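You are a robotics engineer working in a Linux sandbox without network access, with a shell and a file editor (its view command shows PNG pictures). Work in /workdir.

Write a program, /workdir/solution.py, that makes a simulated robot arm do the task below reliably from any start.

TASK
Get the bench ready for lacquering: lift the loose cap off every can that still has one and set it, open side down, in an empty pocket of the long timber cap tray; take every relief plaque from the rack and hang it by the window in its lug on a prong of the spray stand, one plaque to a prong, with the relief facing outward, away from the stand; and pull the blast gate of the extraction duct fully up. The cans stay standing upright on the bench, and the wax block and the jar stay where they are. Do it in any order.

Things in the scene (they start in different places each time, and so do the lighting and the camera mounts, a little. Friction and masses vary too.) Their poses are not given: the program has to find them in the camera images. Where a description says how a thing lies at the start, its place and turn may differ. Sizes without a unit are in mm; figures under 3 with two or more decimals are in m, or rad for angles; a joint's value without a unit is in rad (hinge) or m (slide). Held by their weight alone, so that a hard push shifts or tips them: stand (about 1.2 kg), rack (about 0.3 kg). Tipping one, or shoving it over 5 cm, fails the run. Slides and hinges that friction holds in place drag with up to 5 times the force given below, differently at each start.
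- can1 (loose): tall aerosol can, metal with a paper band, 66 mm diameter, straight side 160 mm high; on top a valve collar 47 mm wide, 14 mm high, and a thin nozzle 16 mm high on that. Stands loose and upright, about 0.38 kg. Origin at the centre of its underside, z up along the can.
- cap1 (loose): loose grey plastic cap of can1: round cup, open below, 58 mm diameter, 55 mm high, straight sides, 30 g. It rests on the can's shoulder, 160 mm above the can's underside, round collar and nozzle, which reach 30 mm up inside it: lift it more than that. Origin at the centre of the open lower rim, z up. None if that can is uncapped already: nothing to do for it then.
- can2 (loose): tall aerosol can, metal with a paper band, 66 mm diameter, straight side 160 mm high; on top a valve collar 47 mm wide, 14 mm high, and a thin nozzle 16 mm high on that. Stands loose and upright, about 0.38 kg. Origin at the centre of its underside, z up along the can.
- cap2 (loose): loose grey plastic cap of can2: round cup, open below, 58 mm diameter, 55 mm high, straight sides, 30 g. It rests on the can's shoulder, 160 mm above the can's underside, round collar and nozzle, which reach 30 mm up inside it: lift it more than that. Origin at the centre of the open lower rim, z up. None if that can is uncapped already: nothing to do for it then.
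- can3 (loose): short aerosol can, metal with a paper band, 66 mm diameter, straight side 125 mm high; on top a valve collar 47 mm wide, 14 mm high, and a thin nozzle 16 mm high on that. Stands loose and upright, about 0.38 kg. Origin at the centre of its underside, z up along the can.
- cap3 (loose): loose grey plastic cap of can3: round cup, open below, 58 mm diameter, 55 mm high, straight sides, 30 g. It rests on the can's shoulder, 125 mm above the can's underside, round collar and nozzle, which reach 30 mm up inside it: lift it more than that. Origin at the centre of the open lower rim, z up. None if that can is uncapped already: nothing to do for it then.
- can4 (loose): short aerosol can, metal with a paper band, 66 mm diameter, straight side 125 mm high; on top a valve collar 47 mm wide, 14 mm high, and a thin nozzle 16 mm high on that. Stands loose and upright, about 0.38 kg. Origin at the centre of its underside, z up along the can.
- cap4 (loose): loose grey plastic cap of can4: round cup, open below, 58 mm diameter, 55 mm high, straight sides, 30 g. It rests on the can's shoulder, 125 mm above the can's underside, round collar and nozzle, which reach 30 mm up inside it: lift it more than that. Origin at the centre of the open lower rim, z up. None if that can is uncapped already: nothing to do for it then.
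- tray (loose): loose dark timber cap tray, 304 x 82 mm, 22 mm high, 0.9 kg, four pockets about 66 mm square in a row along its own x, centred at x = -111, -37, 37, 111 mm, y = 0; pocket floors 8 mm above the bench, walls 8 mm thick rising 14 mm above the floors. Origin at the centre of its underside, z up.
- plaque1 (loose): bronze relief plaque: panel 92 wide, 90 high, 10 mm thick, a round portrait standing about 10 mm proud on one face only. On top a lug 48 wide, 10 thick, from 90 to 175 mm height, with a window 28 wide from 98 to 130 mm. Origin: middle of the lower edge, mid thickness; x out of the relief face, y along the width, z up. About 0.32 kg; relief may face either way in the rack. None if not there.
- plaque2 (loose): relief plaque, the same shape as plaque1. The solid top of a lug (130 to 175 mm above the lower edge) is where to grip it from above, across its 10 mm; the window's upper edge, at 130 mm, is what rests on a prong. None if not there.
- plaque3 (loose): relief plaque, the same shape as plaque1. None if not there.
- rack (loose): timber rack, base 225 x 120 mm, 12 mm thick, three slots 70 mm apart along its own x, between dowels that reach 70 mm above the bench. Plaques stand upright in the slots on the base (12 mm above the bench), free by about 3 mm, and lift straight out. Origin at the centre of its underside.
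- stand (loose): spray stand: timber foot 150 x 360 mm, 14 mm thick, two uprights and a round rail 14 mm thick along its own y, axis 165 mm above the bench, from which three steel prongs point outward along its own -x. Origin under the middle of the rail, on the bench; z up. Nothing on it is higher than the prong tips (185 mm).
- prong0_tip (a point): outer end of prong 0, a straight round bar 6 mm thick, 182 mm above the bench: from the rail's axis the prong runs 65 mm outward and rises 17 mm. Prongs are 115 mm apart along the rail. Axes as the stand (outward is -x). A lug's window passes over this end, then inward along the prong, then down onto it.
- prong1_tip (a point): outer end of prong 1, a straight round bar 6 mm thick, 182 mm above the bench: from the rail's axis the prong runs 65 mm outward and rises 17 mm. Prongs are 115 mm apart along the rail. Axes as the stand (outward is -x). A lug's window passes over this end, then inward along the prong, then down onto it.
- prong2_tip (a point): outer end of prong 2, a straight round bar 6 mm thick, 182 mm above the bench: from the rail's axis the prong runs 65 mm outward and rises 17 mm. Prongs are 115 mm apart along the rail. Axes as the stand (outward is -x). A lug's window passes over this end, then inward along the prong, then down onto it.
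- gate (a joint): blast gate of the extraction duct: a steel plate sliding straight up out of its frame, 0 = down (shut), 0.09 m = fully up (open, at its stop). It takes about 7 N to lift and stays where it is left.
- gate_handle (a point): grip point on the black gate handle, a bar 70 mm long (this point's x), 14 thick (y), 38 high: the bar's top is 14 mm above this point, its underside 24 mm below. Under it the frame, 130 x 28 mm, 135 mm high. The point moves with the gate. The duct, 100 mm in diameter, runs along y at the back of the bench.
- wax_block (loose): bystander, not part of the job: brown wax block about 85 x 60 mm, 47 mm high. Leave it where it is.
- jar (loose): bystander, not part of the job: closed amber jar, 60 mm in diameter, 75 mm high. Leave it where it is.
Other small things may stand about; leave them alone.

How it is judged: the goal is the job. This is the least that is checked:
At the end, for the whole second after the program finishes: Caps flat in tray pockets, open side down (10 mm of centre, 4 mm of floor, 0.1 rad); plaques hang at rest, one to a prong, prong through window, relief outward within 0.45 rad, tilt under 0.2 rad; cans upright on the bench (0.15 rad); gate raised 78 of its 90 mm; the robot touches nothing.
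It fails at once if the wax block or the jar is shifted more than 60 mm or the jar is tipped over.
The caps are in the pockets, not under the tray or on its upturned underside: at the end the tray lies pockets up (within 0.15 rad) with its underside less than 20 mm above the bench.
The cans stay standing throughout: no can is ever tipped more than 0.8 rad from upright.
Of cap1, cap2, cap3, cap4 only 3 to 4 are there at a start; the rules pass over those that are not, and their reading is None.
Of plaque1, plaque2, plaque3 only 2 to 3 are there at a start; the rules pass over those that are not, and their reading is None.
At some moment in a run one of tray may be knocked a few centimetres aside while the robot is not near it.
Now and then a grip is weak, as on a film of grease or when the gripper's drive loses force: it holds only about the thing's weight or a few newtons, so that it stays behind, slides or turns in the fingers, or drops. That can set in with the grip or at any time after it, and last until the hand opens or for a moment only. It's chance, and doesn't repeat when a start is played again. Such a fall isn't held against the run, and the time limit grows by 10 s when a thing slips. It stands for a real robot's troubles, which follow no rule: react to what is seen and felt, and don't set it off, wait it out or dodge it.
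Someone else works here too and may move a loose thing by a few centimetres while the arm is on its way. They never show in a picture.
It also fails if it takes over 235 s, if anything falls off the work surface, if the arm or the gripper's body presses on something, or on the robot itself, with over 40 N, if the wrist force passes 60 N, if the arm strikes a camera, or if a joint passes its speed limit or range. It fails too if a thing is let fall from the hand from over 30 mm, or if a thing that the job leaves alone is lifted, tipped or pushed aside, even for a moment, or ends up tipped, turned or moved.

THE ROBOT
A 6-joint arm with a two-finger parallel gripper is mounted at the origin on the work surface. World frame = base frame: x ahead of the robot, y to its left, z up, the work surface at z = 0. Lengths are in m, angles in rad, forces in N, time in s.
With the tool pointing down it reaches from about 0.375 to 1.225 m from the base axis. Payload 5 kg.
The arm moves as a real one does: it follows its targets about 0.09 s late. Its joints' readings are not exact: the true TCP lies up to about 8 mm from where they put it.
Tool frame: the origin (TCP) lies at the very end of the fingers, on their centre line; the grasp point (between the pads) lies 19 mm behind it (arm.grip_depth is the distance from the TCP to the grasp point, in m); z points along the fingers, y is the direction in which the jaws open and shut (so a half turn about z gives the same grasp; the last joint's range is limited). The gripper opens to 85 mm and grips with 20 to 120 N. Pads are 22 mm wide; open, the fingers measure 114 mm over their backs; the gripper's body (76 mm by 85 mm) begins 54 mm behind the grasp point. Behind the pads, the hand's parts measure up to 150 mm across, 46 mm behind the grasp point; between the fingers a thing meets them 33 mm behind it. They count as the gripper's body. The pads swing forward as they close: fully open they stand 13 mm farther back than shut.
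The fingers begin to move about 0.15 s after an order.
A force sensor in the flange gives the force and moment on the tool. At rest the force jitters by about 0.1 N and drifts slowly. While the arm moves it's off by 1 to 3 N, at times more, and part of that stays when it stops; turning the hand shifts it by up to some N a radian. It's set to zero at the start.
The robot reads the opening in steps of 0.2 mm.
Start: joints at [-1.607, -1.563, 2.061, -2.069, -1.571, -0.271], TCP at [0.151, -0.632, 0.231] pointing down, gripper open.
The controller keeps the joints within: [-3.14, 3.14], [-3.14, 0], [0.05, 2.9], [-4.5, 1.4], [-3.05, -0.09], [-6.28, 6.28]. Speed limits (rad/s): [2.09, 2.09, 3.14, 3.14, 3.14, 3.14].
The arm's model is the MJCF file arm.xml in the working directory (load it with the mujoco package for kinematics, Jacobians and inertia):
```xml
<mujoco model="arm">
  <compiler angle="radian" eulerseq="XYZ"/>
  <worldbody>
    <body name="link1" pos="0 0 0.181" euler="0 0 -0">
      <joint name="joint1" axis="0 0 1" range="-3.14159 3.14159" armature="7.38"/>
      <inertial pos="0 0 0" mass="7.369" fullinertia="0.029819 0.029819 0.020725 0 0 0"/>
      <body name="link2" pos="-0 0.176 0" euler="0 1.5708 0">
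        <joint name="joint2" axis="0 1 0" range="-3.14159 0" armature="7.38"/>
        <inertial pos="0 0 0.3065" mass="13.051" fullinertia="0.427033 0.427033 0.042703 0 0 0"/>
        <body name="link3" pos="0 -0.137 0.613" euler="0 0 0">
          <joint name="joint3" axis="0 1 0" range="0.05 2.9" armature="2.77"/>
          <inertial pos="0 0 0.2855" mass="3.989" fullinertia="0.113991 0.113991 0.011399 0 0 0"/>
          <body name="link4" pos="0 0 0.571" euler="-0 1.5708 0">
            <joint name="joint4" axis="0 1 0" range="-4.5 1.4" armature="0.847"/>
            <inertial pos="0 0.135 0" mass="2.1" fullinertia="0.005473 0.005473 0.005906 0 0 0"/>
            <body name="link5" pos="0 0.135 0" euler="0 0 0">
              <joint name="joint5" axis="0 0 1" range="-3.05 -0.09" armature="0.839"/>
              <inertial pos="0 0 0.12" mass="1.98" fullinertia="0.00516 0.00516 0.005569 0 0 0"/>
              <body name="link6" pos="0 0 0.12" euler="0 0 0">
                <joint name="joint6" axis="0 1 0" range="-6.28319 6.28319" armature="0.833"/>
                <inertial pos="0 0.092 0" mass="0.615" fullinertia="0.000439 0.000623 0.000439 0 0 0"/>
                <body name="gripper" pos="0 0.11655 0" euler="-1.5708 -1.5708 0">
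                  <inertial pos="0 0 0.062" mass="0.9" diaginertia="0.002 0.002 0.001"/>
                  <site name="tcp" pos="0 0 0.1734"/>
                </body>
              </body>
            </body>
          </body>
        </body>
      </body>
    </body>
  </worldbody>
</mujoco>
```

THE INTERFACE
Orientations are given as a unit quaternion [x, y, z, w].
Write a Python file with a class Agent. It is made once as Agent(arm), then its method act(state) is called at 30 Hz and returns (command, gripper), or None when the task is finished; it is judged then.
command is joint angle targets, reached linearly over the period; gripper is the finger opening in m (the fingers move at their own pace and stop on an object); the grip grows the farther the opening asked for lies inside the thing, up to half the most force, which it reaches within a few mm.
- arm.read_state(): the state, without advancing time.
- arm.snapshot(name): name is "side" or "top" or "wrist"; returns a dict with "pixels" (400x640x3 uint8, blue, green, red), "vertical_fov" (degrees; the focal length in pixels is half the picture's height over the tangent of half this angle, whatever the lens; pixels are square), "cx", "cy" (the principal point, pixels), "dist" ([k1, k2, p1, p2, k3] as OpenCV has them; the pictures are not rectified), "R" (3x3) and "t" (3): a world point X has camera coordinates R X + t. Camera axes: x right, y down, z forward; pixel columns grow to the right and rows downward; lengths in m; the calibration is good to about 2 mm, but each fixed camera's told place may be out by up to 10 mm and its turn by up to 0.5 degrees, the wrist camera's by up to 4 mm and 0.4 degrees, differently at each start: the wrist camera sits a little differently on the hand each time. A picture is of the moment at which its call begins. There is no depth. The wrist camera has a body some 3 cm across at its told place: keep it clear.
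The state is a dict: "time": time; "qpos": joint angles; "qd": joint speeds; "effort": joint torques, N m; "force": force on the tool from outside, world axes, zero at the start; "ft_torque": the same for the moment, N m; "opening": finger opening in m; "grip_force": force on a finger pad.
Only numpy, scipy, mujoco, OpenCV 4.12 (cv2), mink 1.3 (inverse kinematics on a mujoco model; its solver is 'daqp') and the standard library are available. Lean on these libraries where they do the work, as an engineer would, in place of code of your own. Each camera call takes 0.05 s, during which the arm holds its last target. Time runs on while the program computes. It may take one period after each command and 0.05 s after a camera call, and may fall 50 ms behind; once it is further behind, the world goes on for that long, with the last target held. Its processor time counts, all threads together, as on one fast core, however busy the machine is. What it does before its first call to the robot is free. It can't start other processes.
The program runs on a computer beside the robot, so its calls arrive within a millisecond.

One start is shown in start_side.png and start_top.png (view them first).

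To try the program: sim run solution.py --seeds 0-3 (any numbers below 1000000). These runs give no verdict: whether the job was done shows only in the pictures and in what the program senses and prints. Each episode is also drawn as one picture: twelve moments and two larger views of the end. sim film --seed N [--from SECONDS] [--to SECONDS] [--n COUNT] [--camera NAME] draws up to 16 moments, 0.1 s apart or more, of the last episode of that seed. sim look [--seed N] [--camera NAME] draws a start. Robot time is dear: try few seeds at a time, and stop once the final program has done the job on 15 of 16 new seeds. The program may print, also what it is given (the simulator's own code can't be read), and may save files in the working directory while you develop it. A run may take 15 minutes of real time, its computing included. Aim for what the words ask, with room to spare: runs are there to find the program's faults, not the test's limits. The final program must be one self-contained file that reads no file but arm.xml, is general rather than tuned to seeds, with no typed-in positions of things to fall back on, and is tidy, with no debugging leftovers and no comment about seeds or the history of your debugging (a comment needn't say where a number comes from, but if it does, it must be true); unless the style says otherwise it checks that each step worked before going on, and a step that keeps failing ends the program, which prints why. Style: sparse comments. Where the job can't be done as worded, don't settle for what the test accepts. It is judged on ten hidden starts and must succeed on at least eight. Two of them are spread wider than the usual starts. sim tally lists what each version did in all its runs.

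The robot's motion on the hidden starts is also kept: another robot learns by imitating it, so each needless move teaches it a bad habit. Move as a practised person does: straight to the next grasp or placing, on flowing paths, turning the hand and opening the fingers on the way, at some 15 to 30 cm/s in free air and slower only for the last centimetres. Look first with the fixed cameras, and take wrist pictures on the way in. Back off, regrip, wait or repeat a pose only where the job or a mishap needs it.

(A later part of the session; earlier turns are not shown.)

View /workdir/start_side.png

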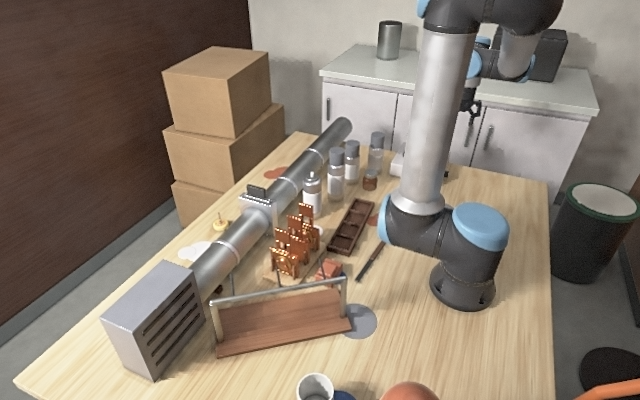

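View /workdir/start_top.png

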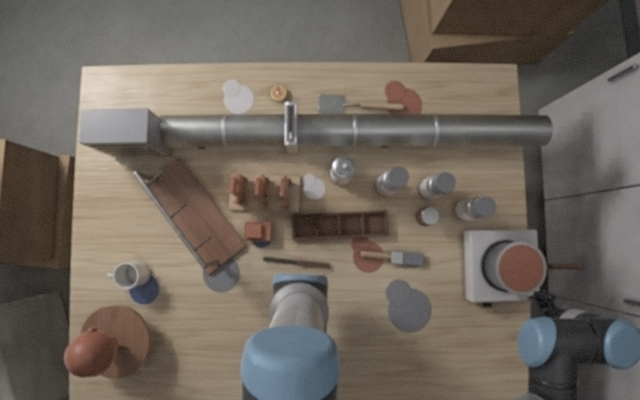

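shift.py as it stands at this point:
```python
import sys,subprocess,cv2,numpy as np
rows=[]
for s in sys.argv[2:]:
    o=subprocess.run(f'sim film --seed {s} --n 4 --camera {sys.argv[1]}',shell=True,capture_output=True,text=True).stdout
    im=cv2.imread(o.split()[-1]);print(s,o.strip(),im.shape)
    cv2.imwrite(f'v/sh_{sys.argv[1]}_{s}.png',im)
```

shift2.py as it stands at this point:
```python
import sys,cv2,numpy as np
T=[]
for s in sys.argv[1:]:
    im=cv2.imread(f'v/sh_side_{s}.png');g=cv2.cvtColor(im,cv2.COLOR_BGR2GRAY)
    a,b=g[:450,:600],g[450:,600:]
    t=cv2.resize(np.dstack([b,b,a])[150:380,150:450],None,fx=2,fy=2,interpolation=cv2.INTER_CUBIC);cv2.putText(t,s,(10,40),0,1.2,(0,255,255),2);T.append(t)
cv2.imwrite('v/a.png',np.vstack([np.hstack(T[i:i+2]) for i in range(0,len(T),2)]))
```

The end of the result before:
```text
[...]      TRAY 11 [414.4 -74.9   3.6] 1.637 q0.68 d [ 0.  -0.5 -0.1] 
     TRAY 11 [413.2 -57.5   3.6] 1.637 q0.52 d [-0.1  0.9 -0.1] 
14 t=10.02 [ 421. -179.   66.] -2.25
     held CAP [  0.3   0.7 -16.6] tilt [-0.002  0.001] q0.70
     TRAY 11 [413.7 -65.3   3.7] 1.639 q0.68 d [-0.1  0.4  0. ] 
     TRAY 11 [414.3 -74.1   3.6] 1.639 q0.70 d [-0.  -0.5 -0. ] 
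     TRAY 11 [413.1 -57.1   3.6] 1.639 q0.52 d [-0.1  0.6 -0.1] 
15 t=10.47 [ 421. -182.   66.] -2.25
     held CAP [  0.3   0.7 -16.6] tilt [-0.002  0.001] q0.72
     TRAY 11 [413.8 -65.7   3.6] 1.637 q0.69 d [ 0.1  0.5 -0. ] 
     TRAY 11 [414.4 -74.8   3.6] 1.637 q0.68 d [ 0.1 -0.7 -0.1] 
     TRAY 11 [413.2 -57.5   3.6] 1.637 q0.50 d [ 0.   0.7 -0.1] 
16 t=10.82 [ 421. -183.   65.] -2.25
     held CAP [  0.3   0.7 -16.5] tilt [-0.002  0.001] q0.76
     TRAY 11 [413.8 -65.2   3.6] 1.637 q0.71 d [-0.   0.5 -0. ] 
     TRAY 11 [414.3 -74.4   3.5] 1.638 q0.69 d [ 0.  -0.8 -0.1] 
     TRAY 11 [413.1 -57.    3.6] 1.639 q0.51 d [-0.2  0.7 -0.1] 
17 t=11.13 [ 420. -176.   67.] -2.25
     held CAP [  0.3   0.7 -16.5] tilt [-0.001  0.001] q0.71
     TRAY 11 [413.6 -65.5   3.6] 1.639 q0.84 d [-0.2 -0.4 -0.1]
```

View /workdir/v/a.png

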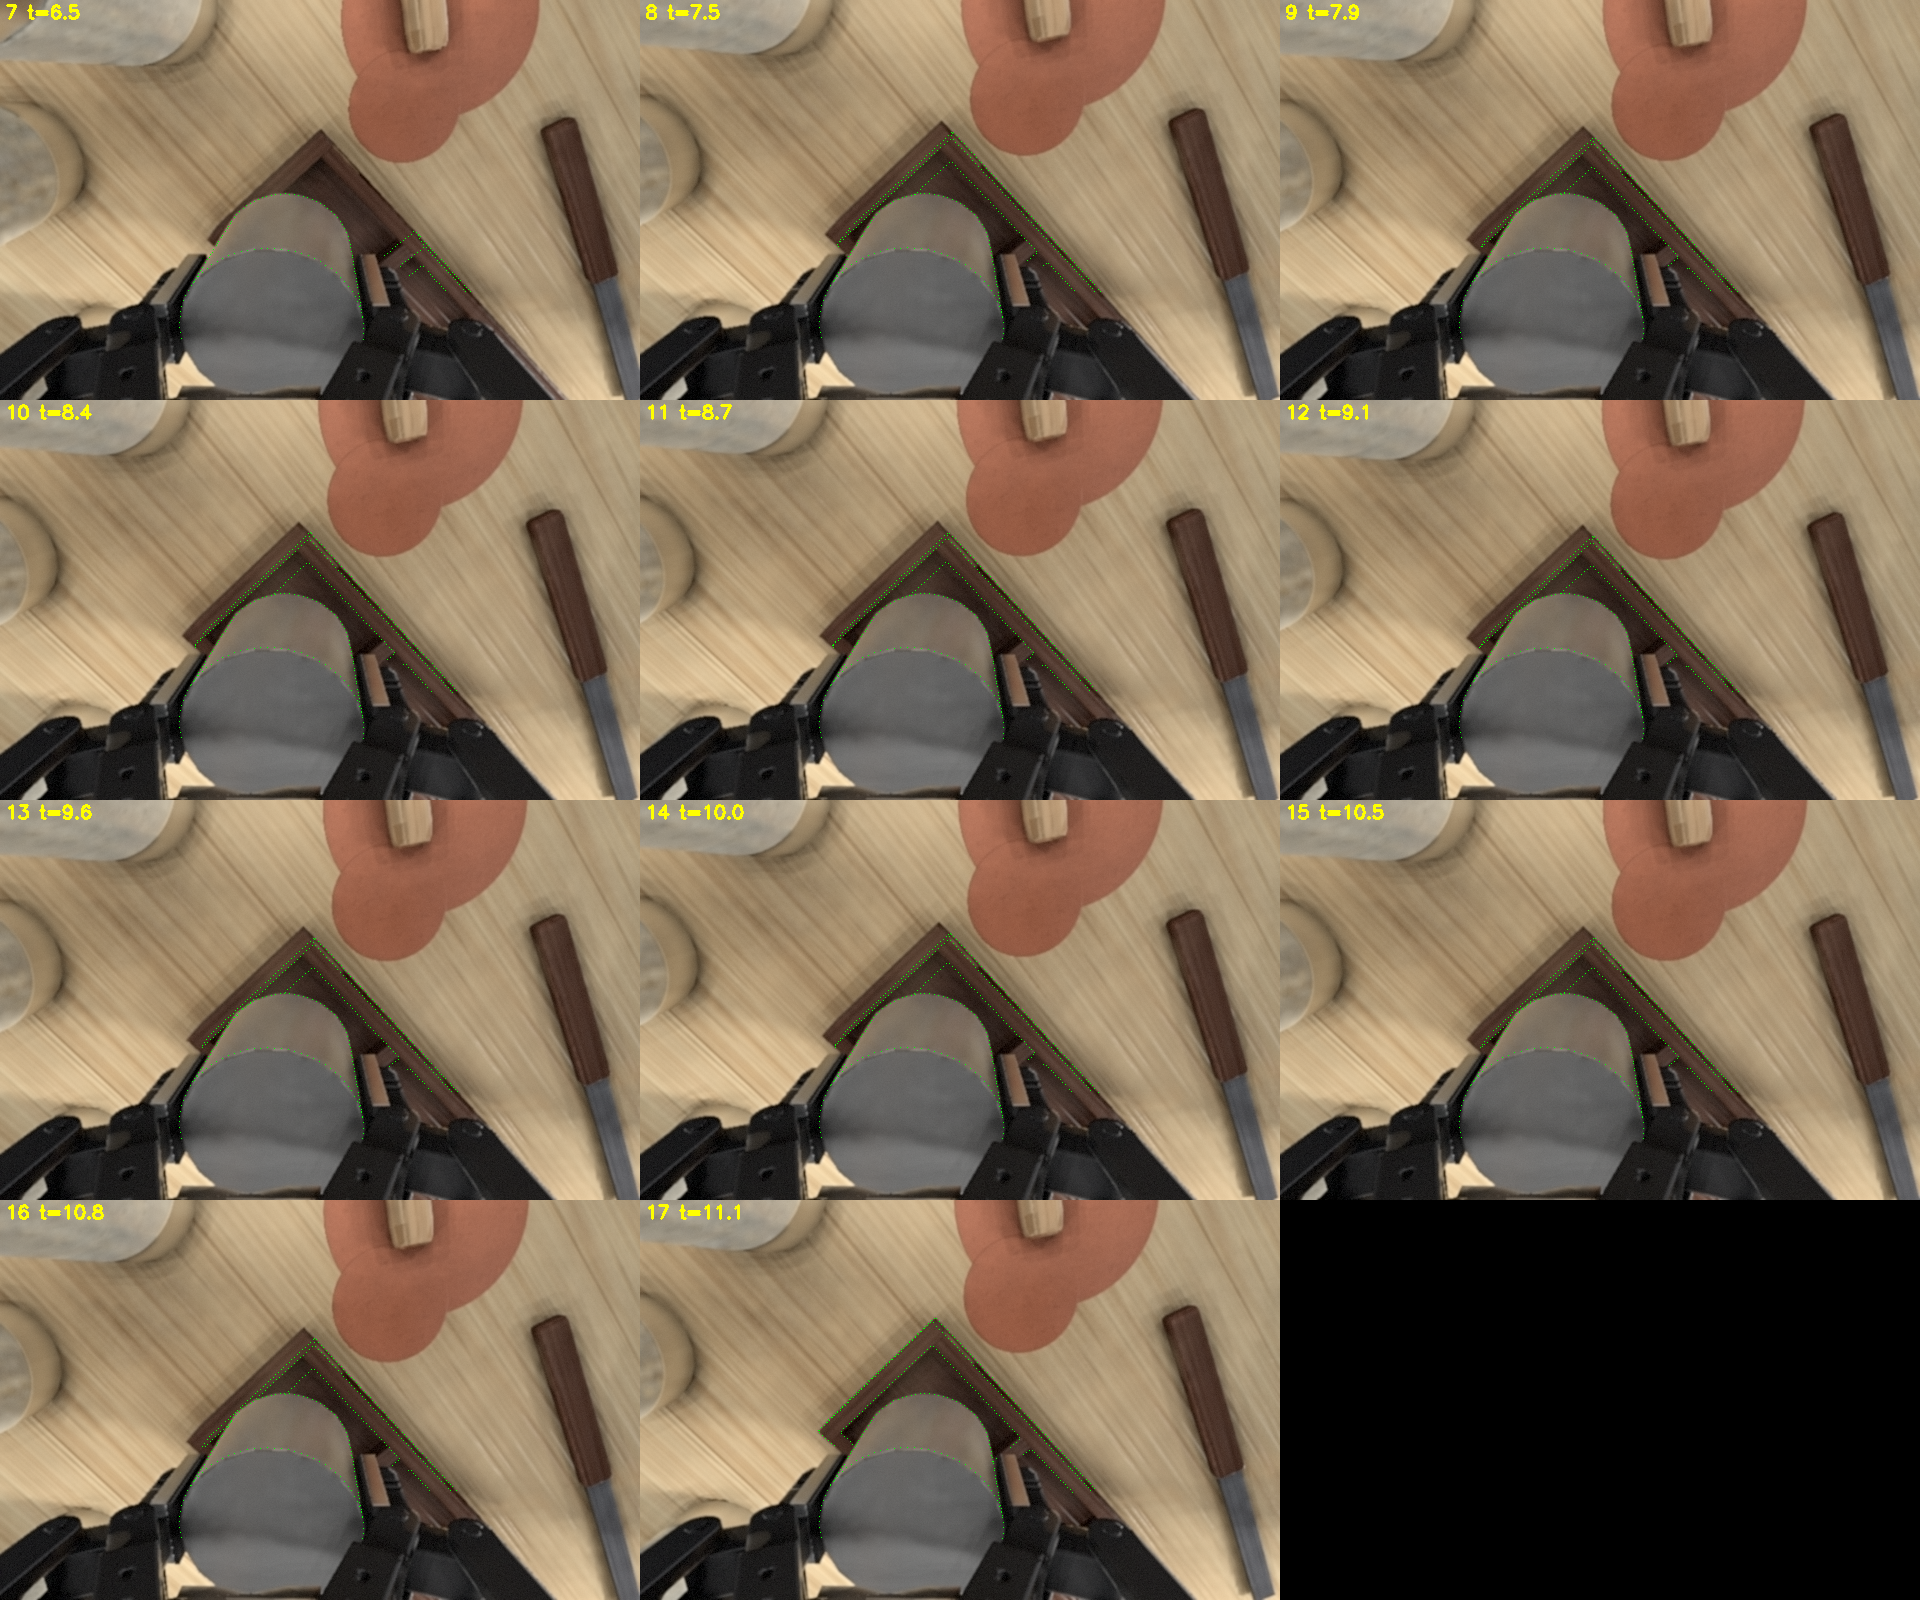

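```bash
cd /workdir && python shift.py side 50 51 52 53 54 55 56 57 >/dev/null; python shift2.py 50 51 52 53 54 55 56 57; md5sum solution.py; wc -l solution.py; grep -n "import\|print(" solution.py; sim tally | tail -3
```

View /workdir/v/a.png

```text
606dd2920f006a20899fed151af2a8a9  solution.py
1765 solution.py
6:import itertools
7:from collections import Counter, deque
8:from dataclasses import dataclass
9:from functools import cached_property
11:import cv2
12:import mink
13:import mujoco
14:import numpy as np
15:from scipy.linalg import eigvalsh
16:from scipy.ndimage import map_coordinates
17:from scipy.optimize import linear_sum_assignment
18:from scipy.spatial.distance import cdist
19:from scipy.spatial.transform import Rotation
20:from scipy.special import expit
865:            print(f'Stopped: {failure}')
886:                print(f'Trying to {what}: {mishap}')
891:        print('Done')
version 21, solution.py: 8 runs, on seeds 42-49; peak wrist force 30 N, highest fall 0 mm, largest shift of a thing to be left alone 12 mm
version 22, solution.py as it stands: 16 runs, on seeds 50-65; peak wrist force 25 N, highest fall 0 mm, largest shift of a thing to be left alone 59 mm
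version 23, trial.py: 1 runs, on seeds 65; peak wrist force 20 N, highest fall 0 mm, largest shift of a thing to be left alone 0 mm
```

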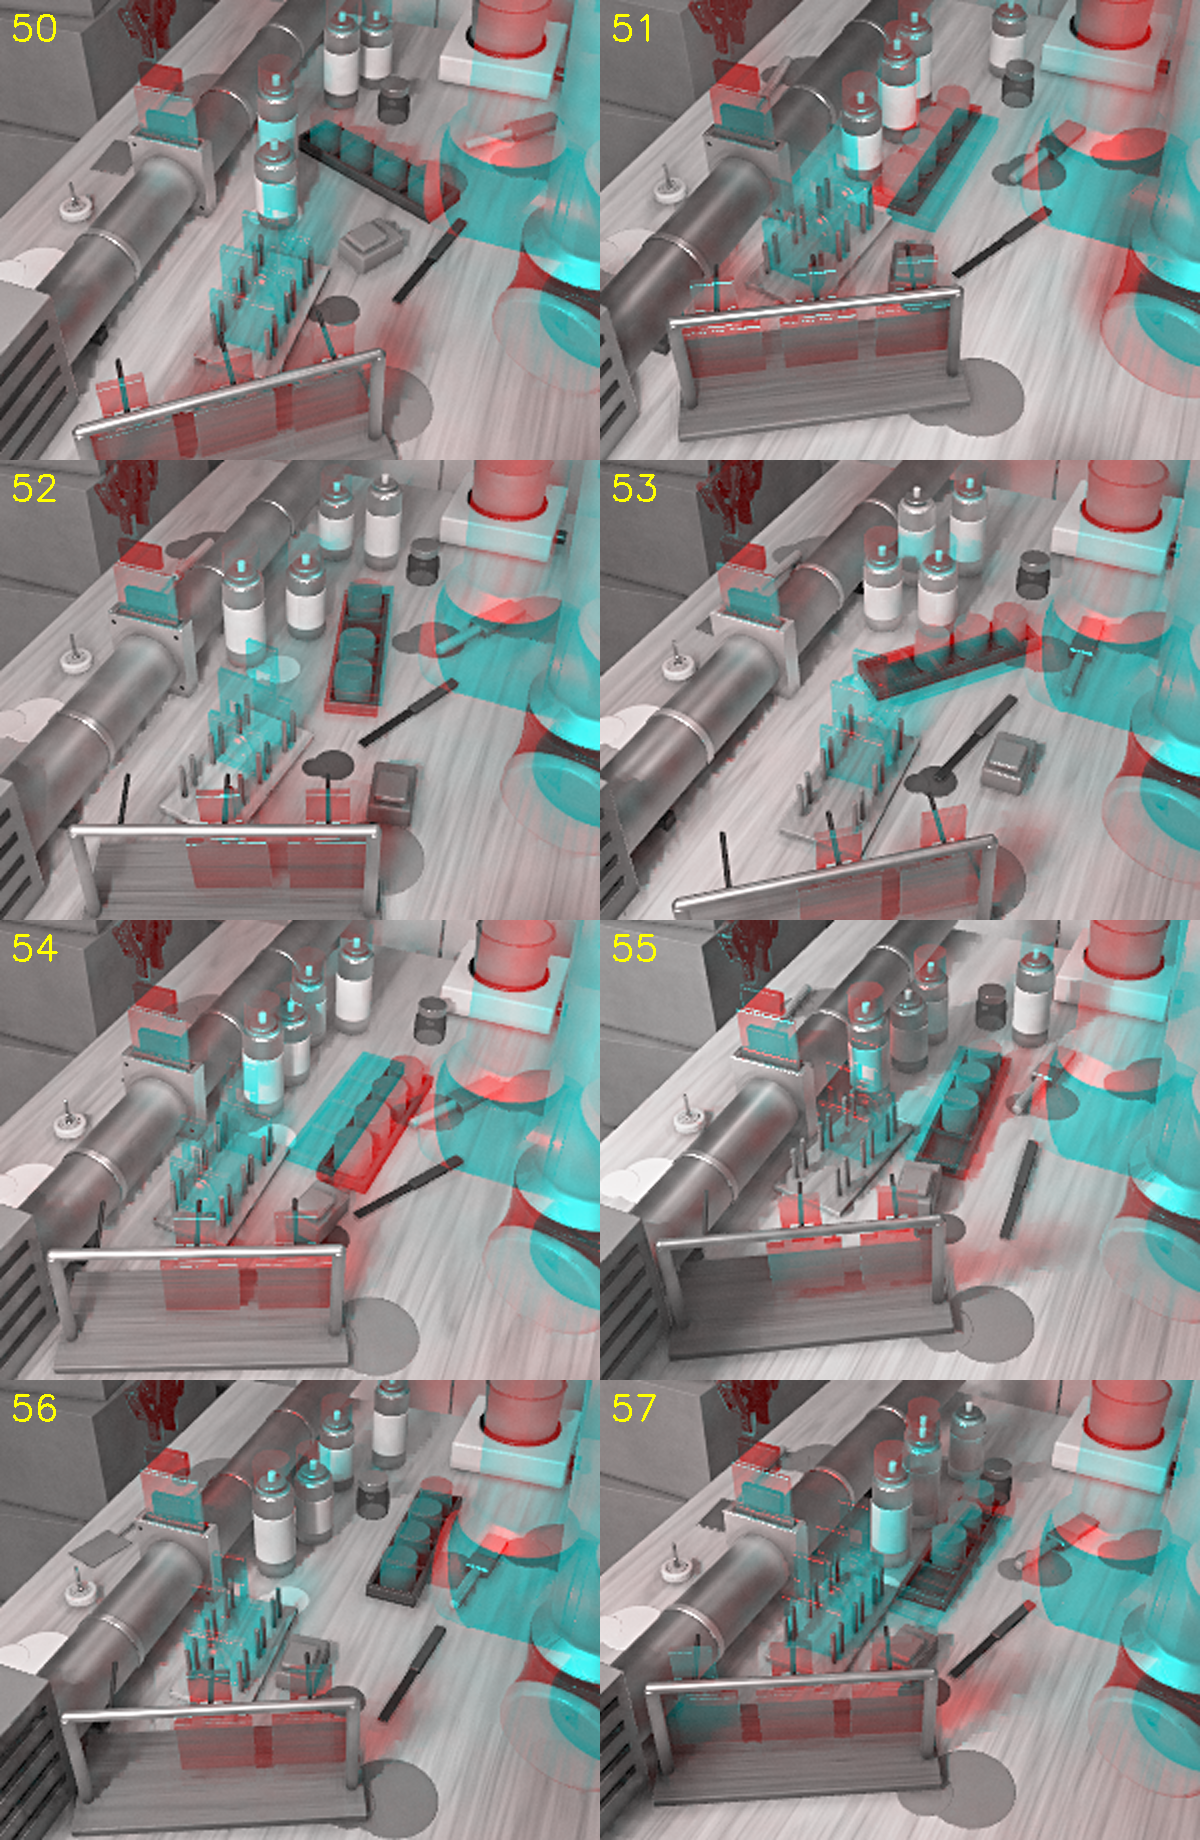

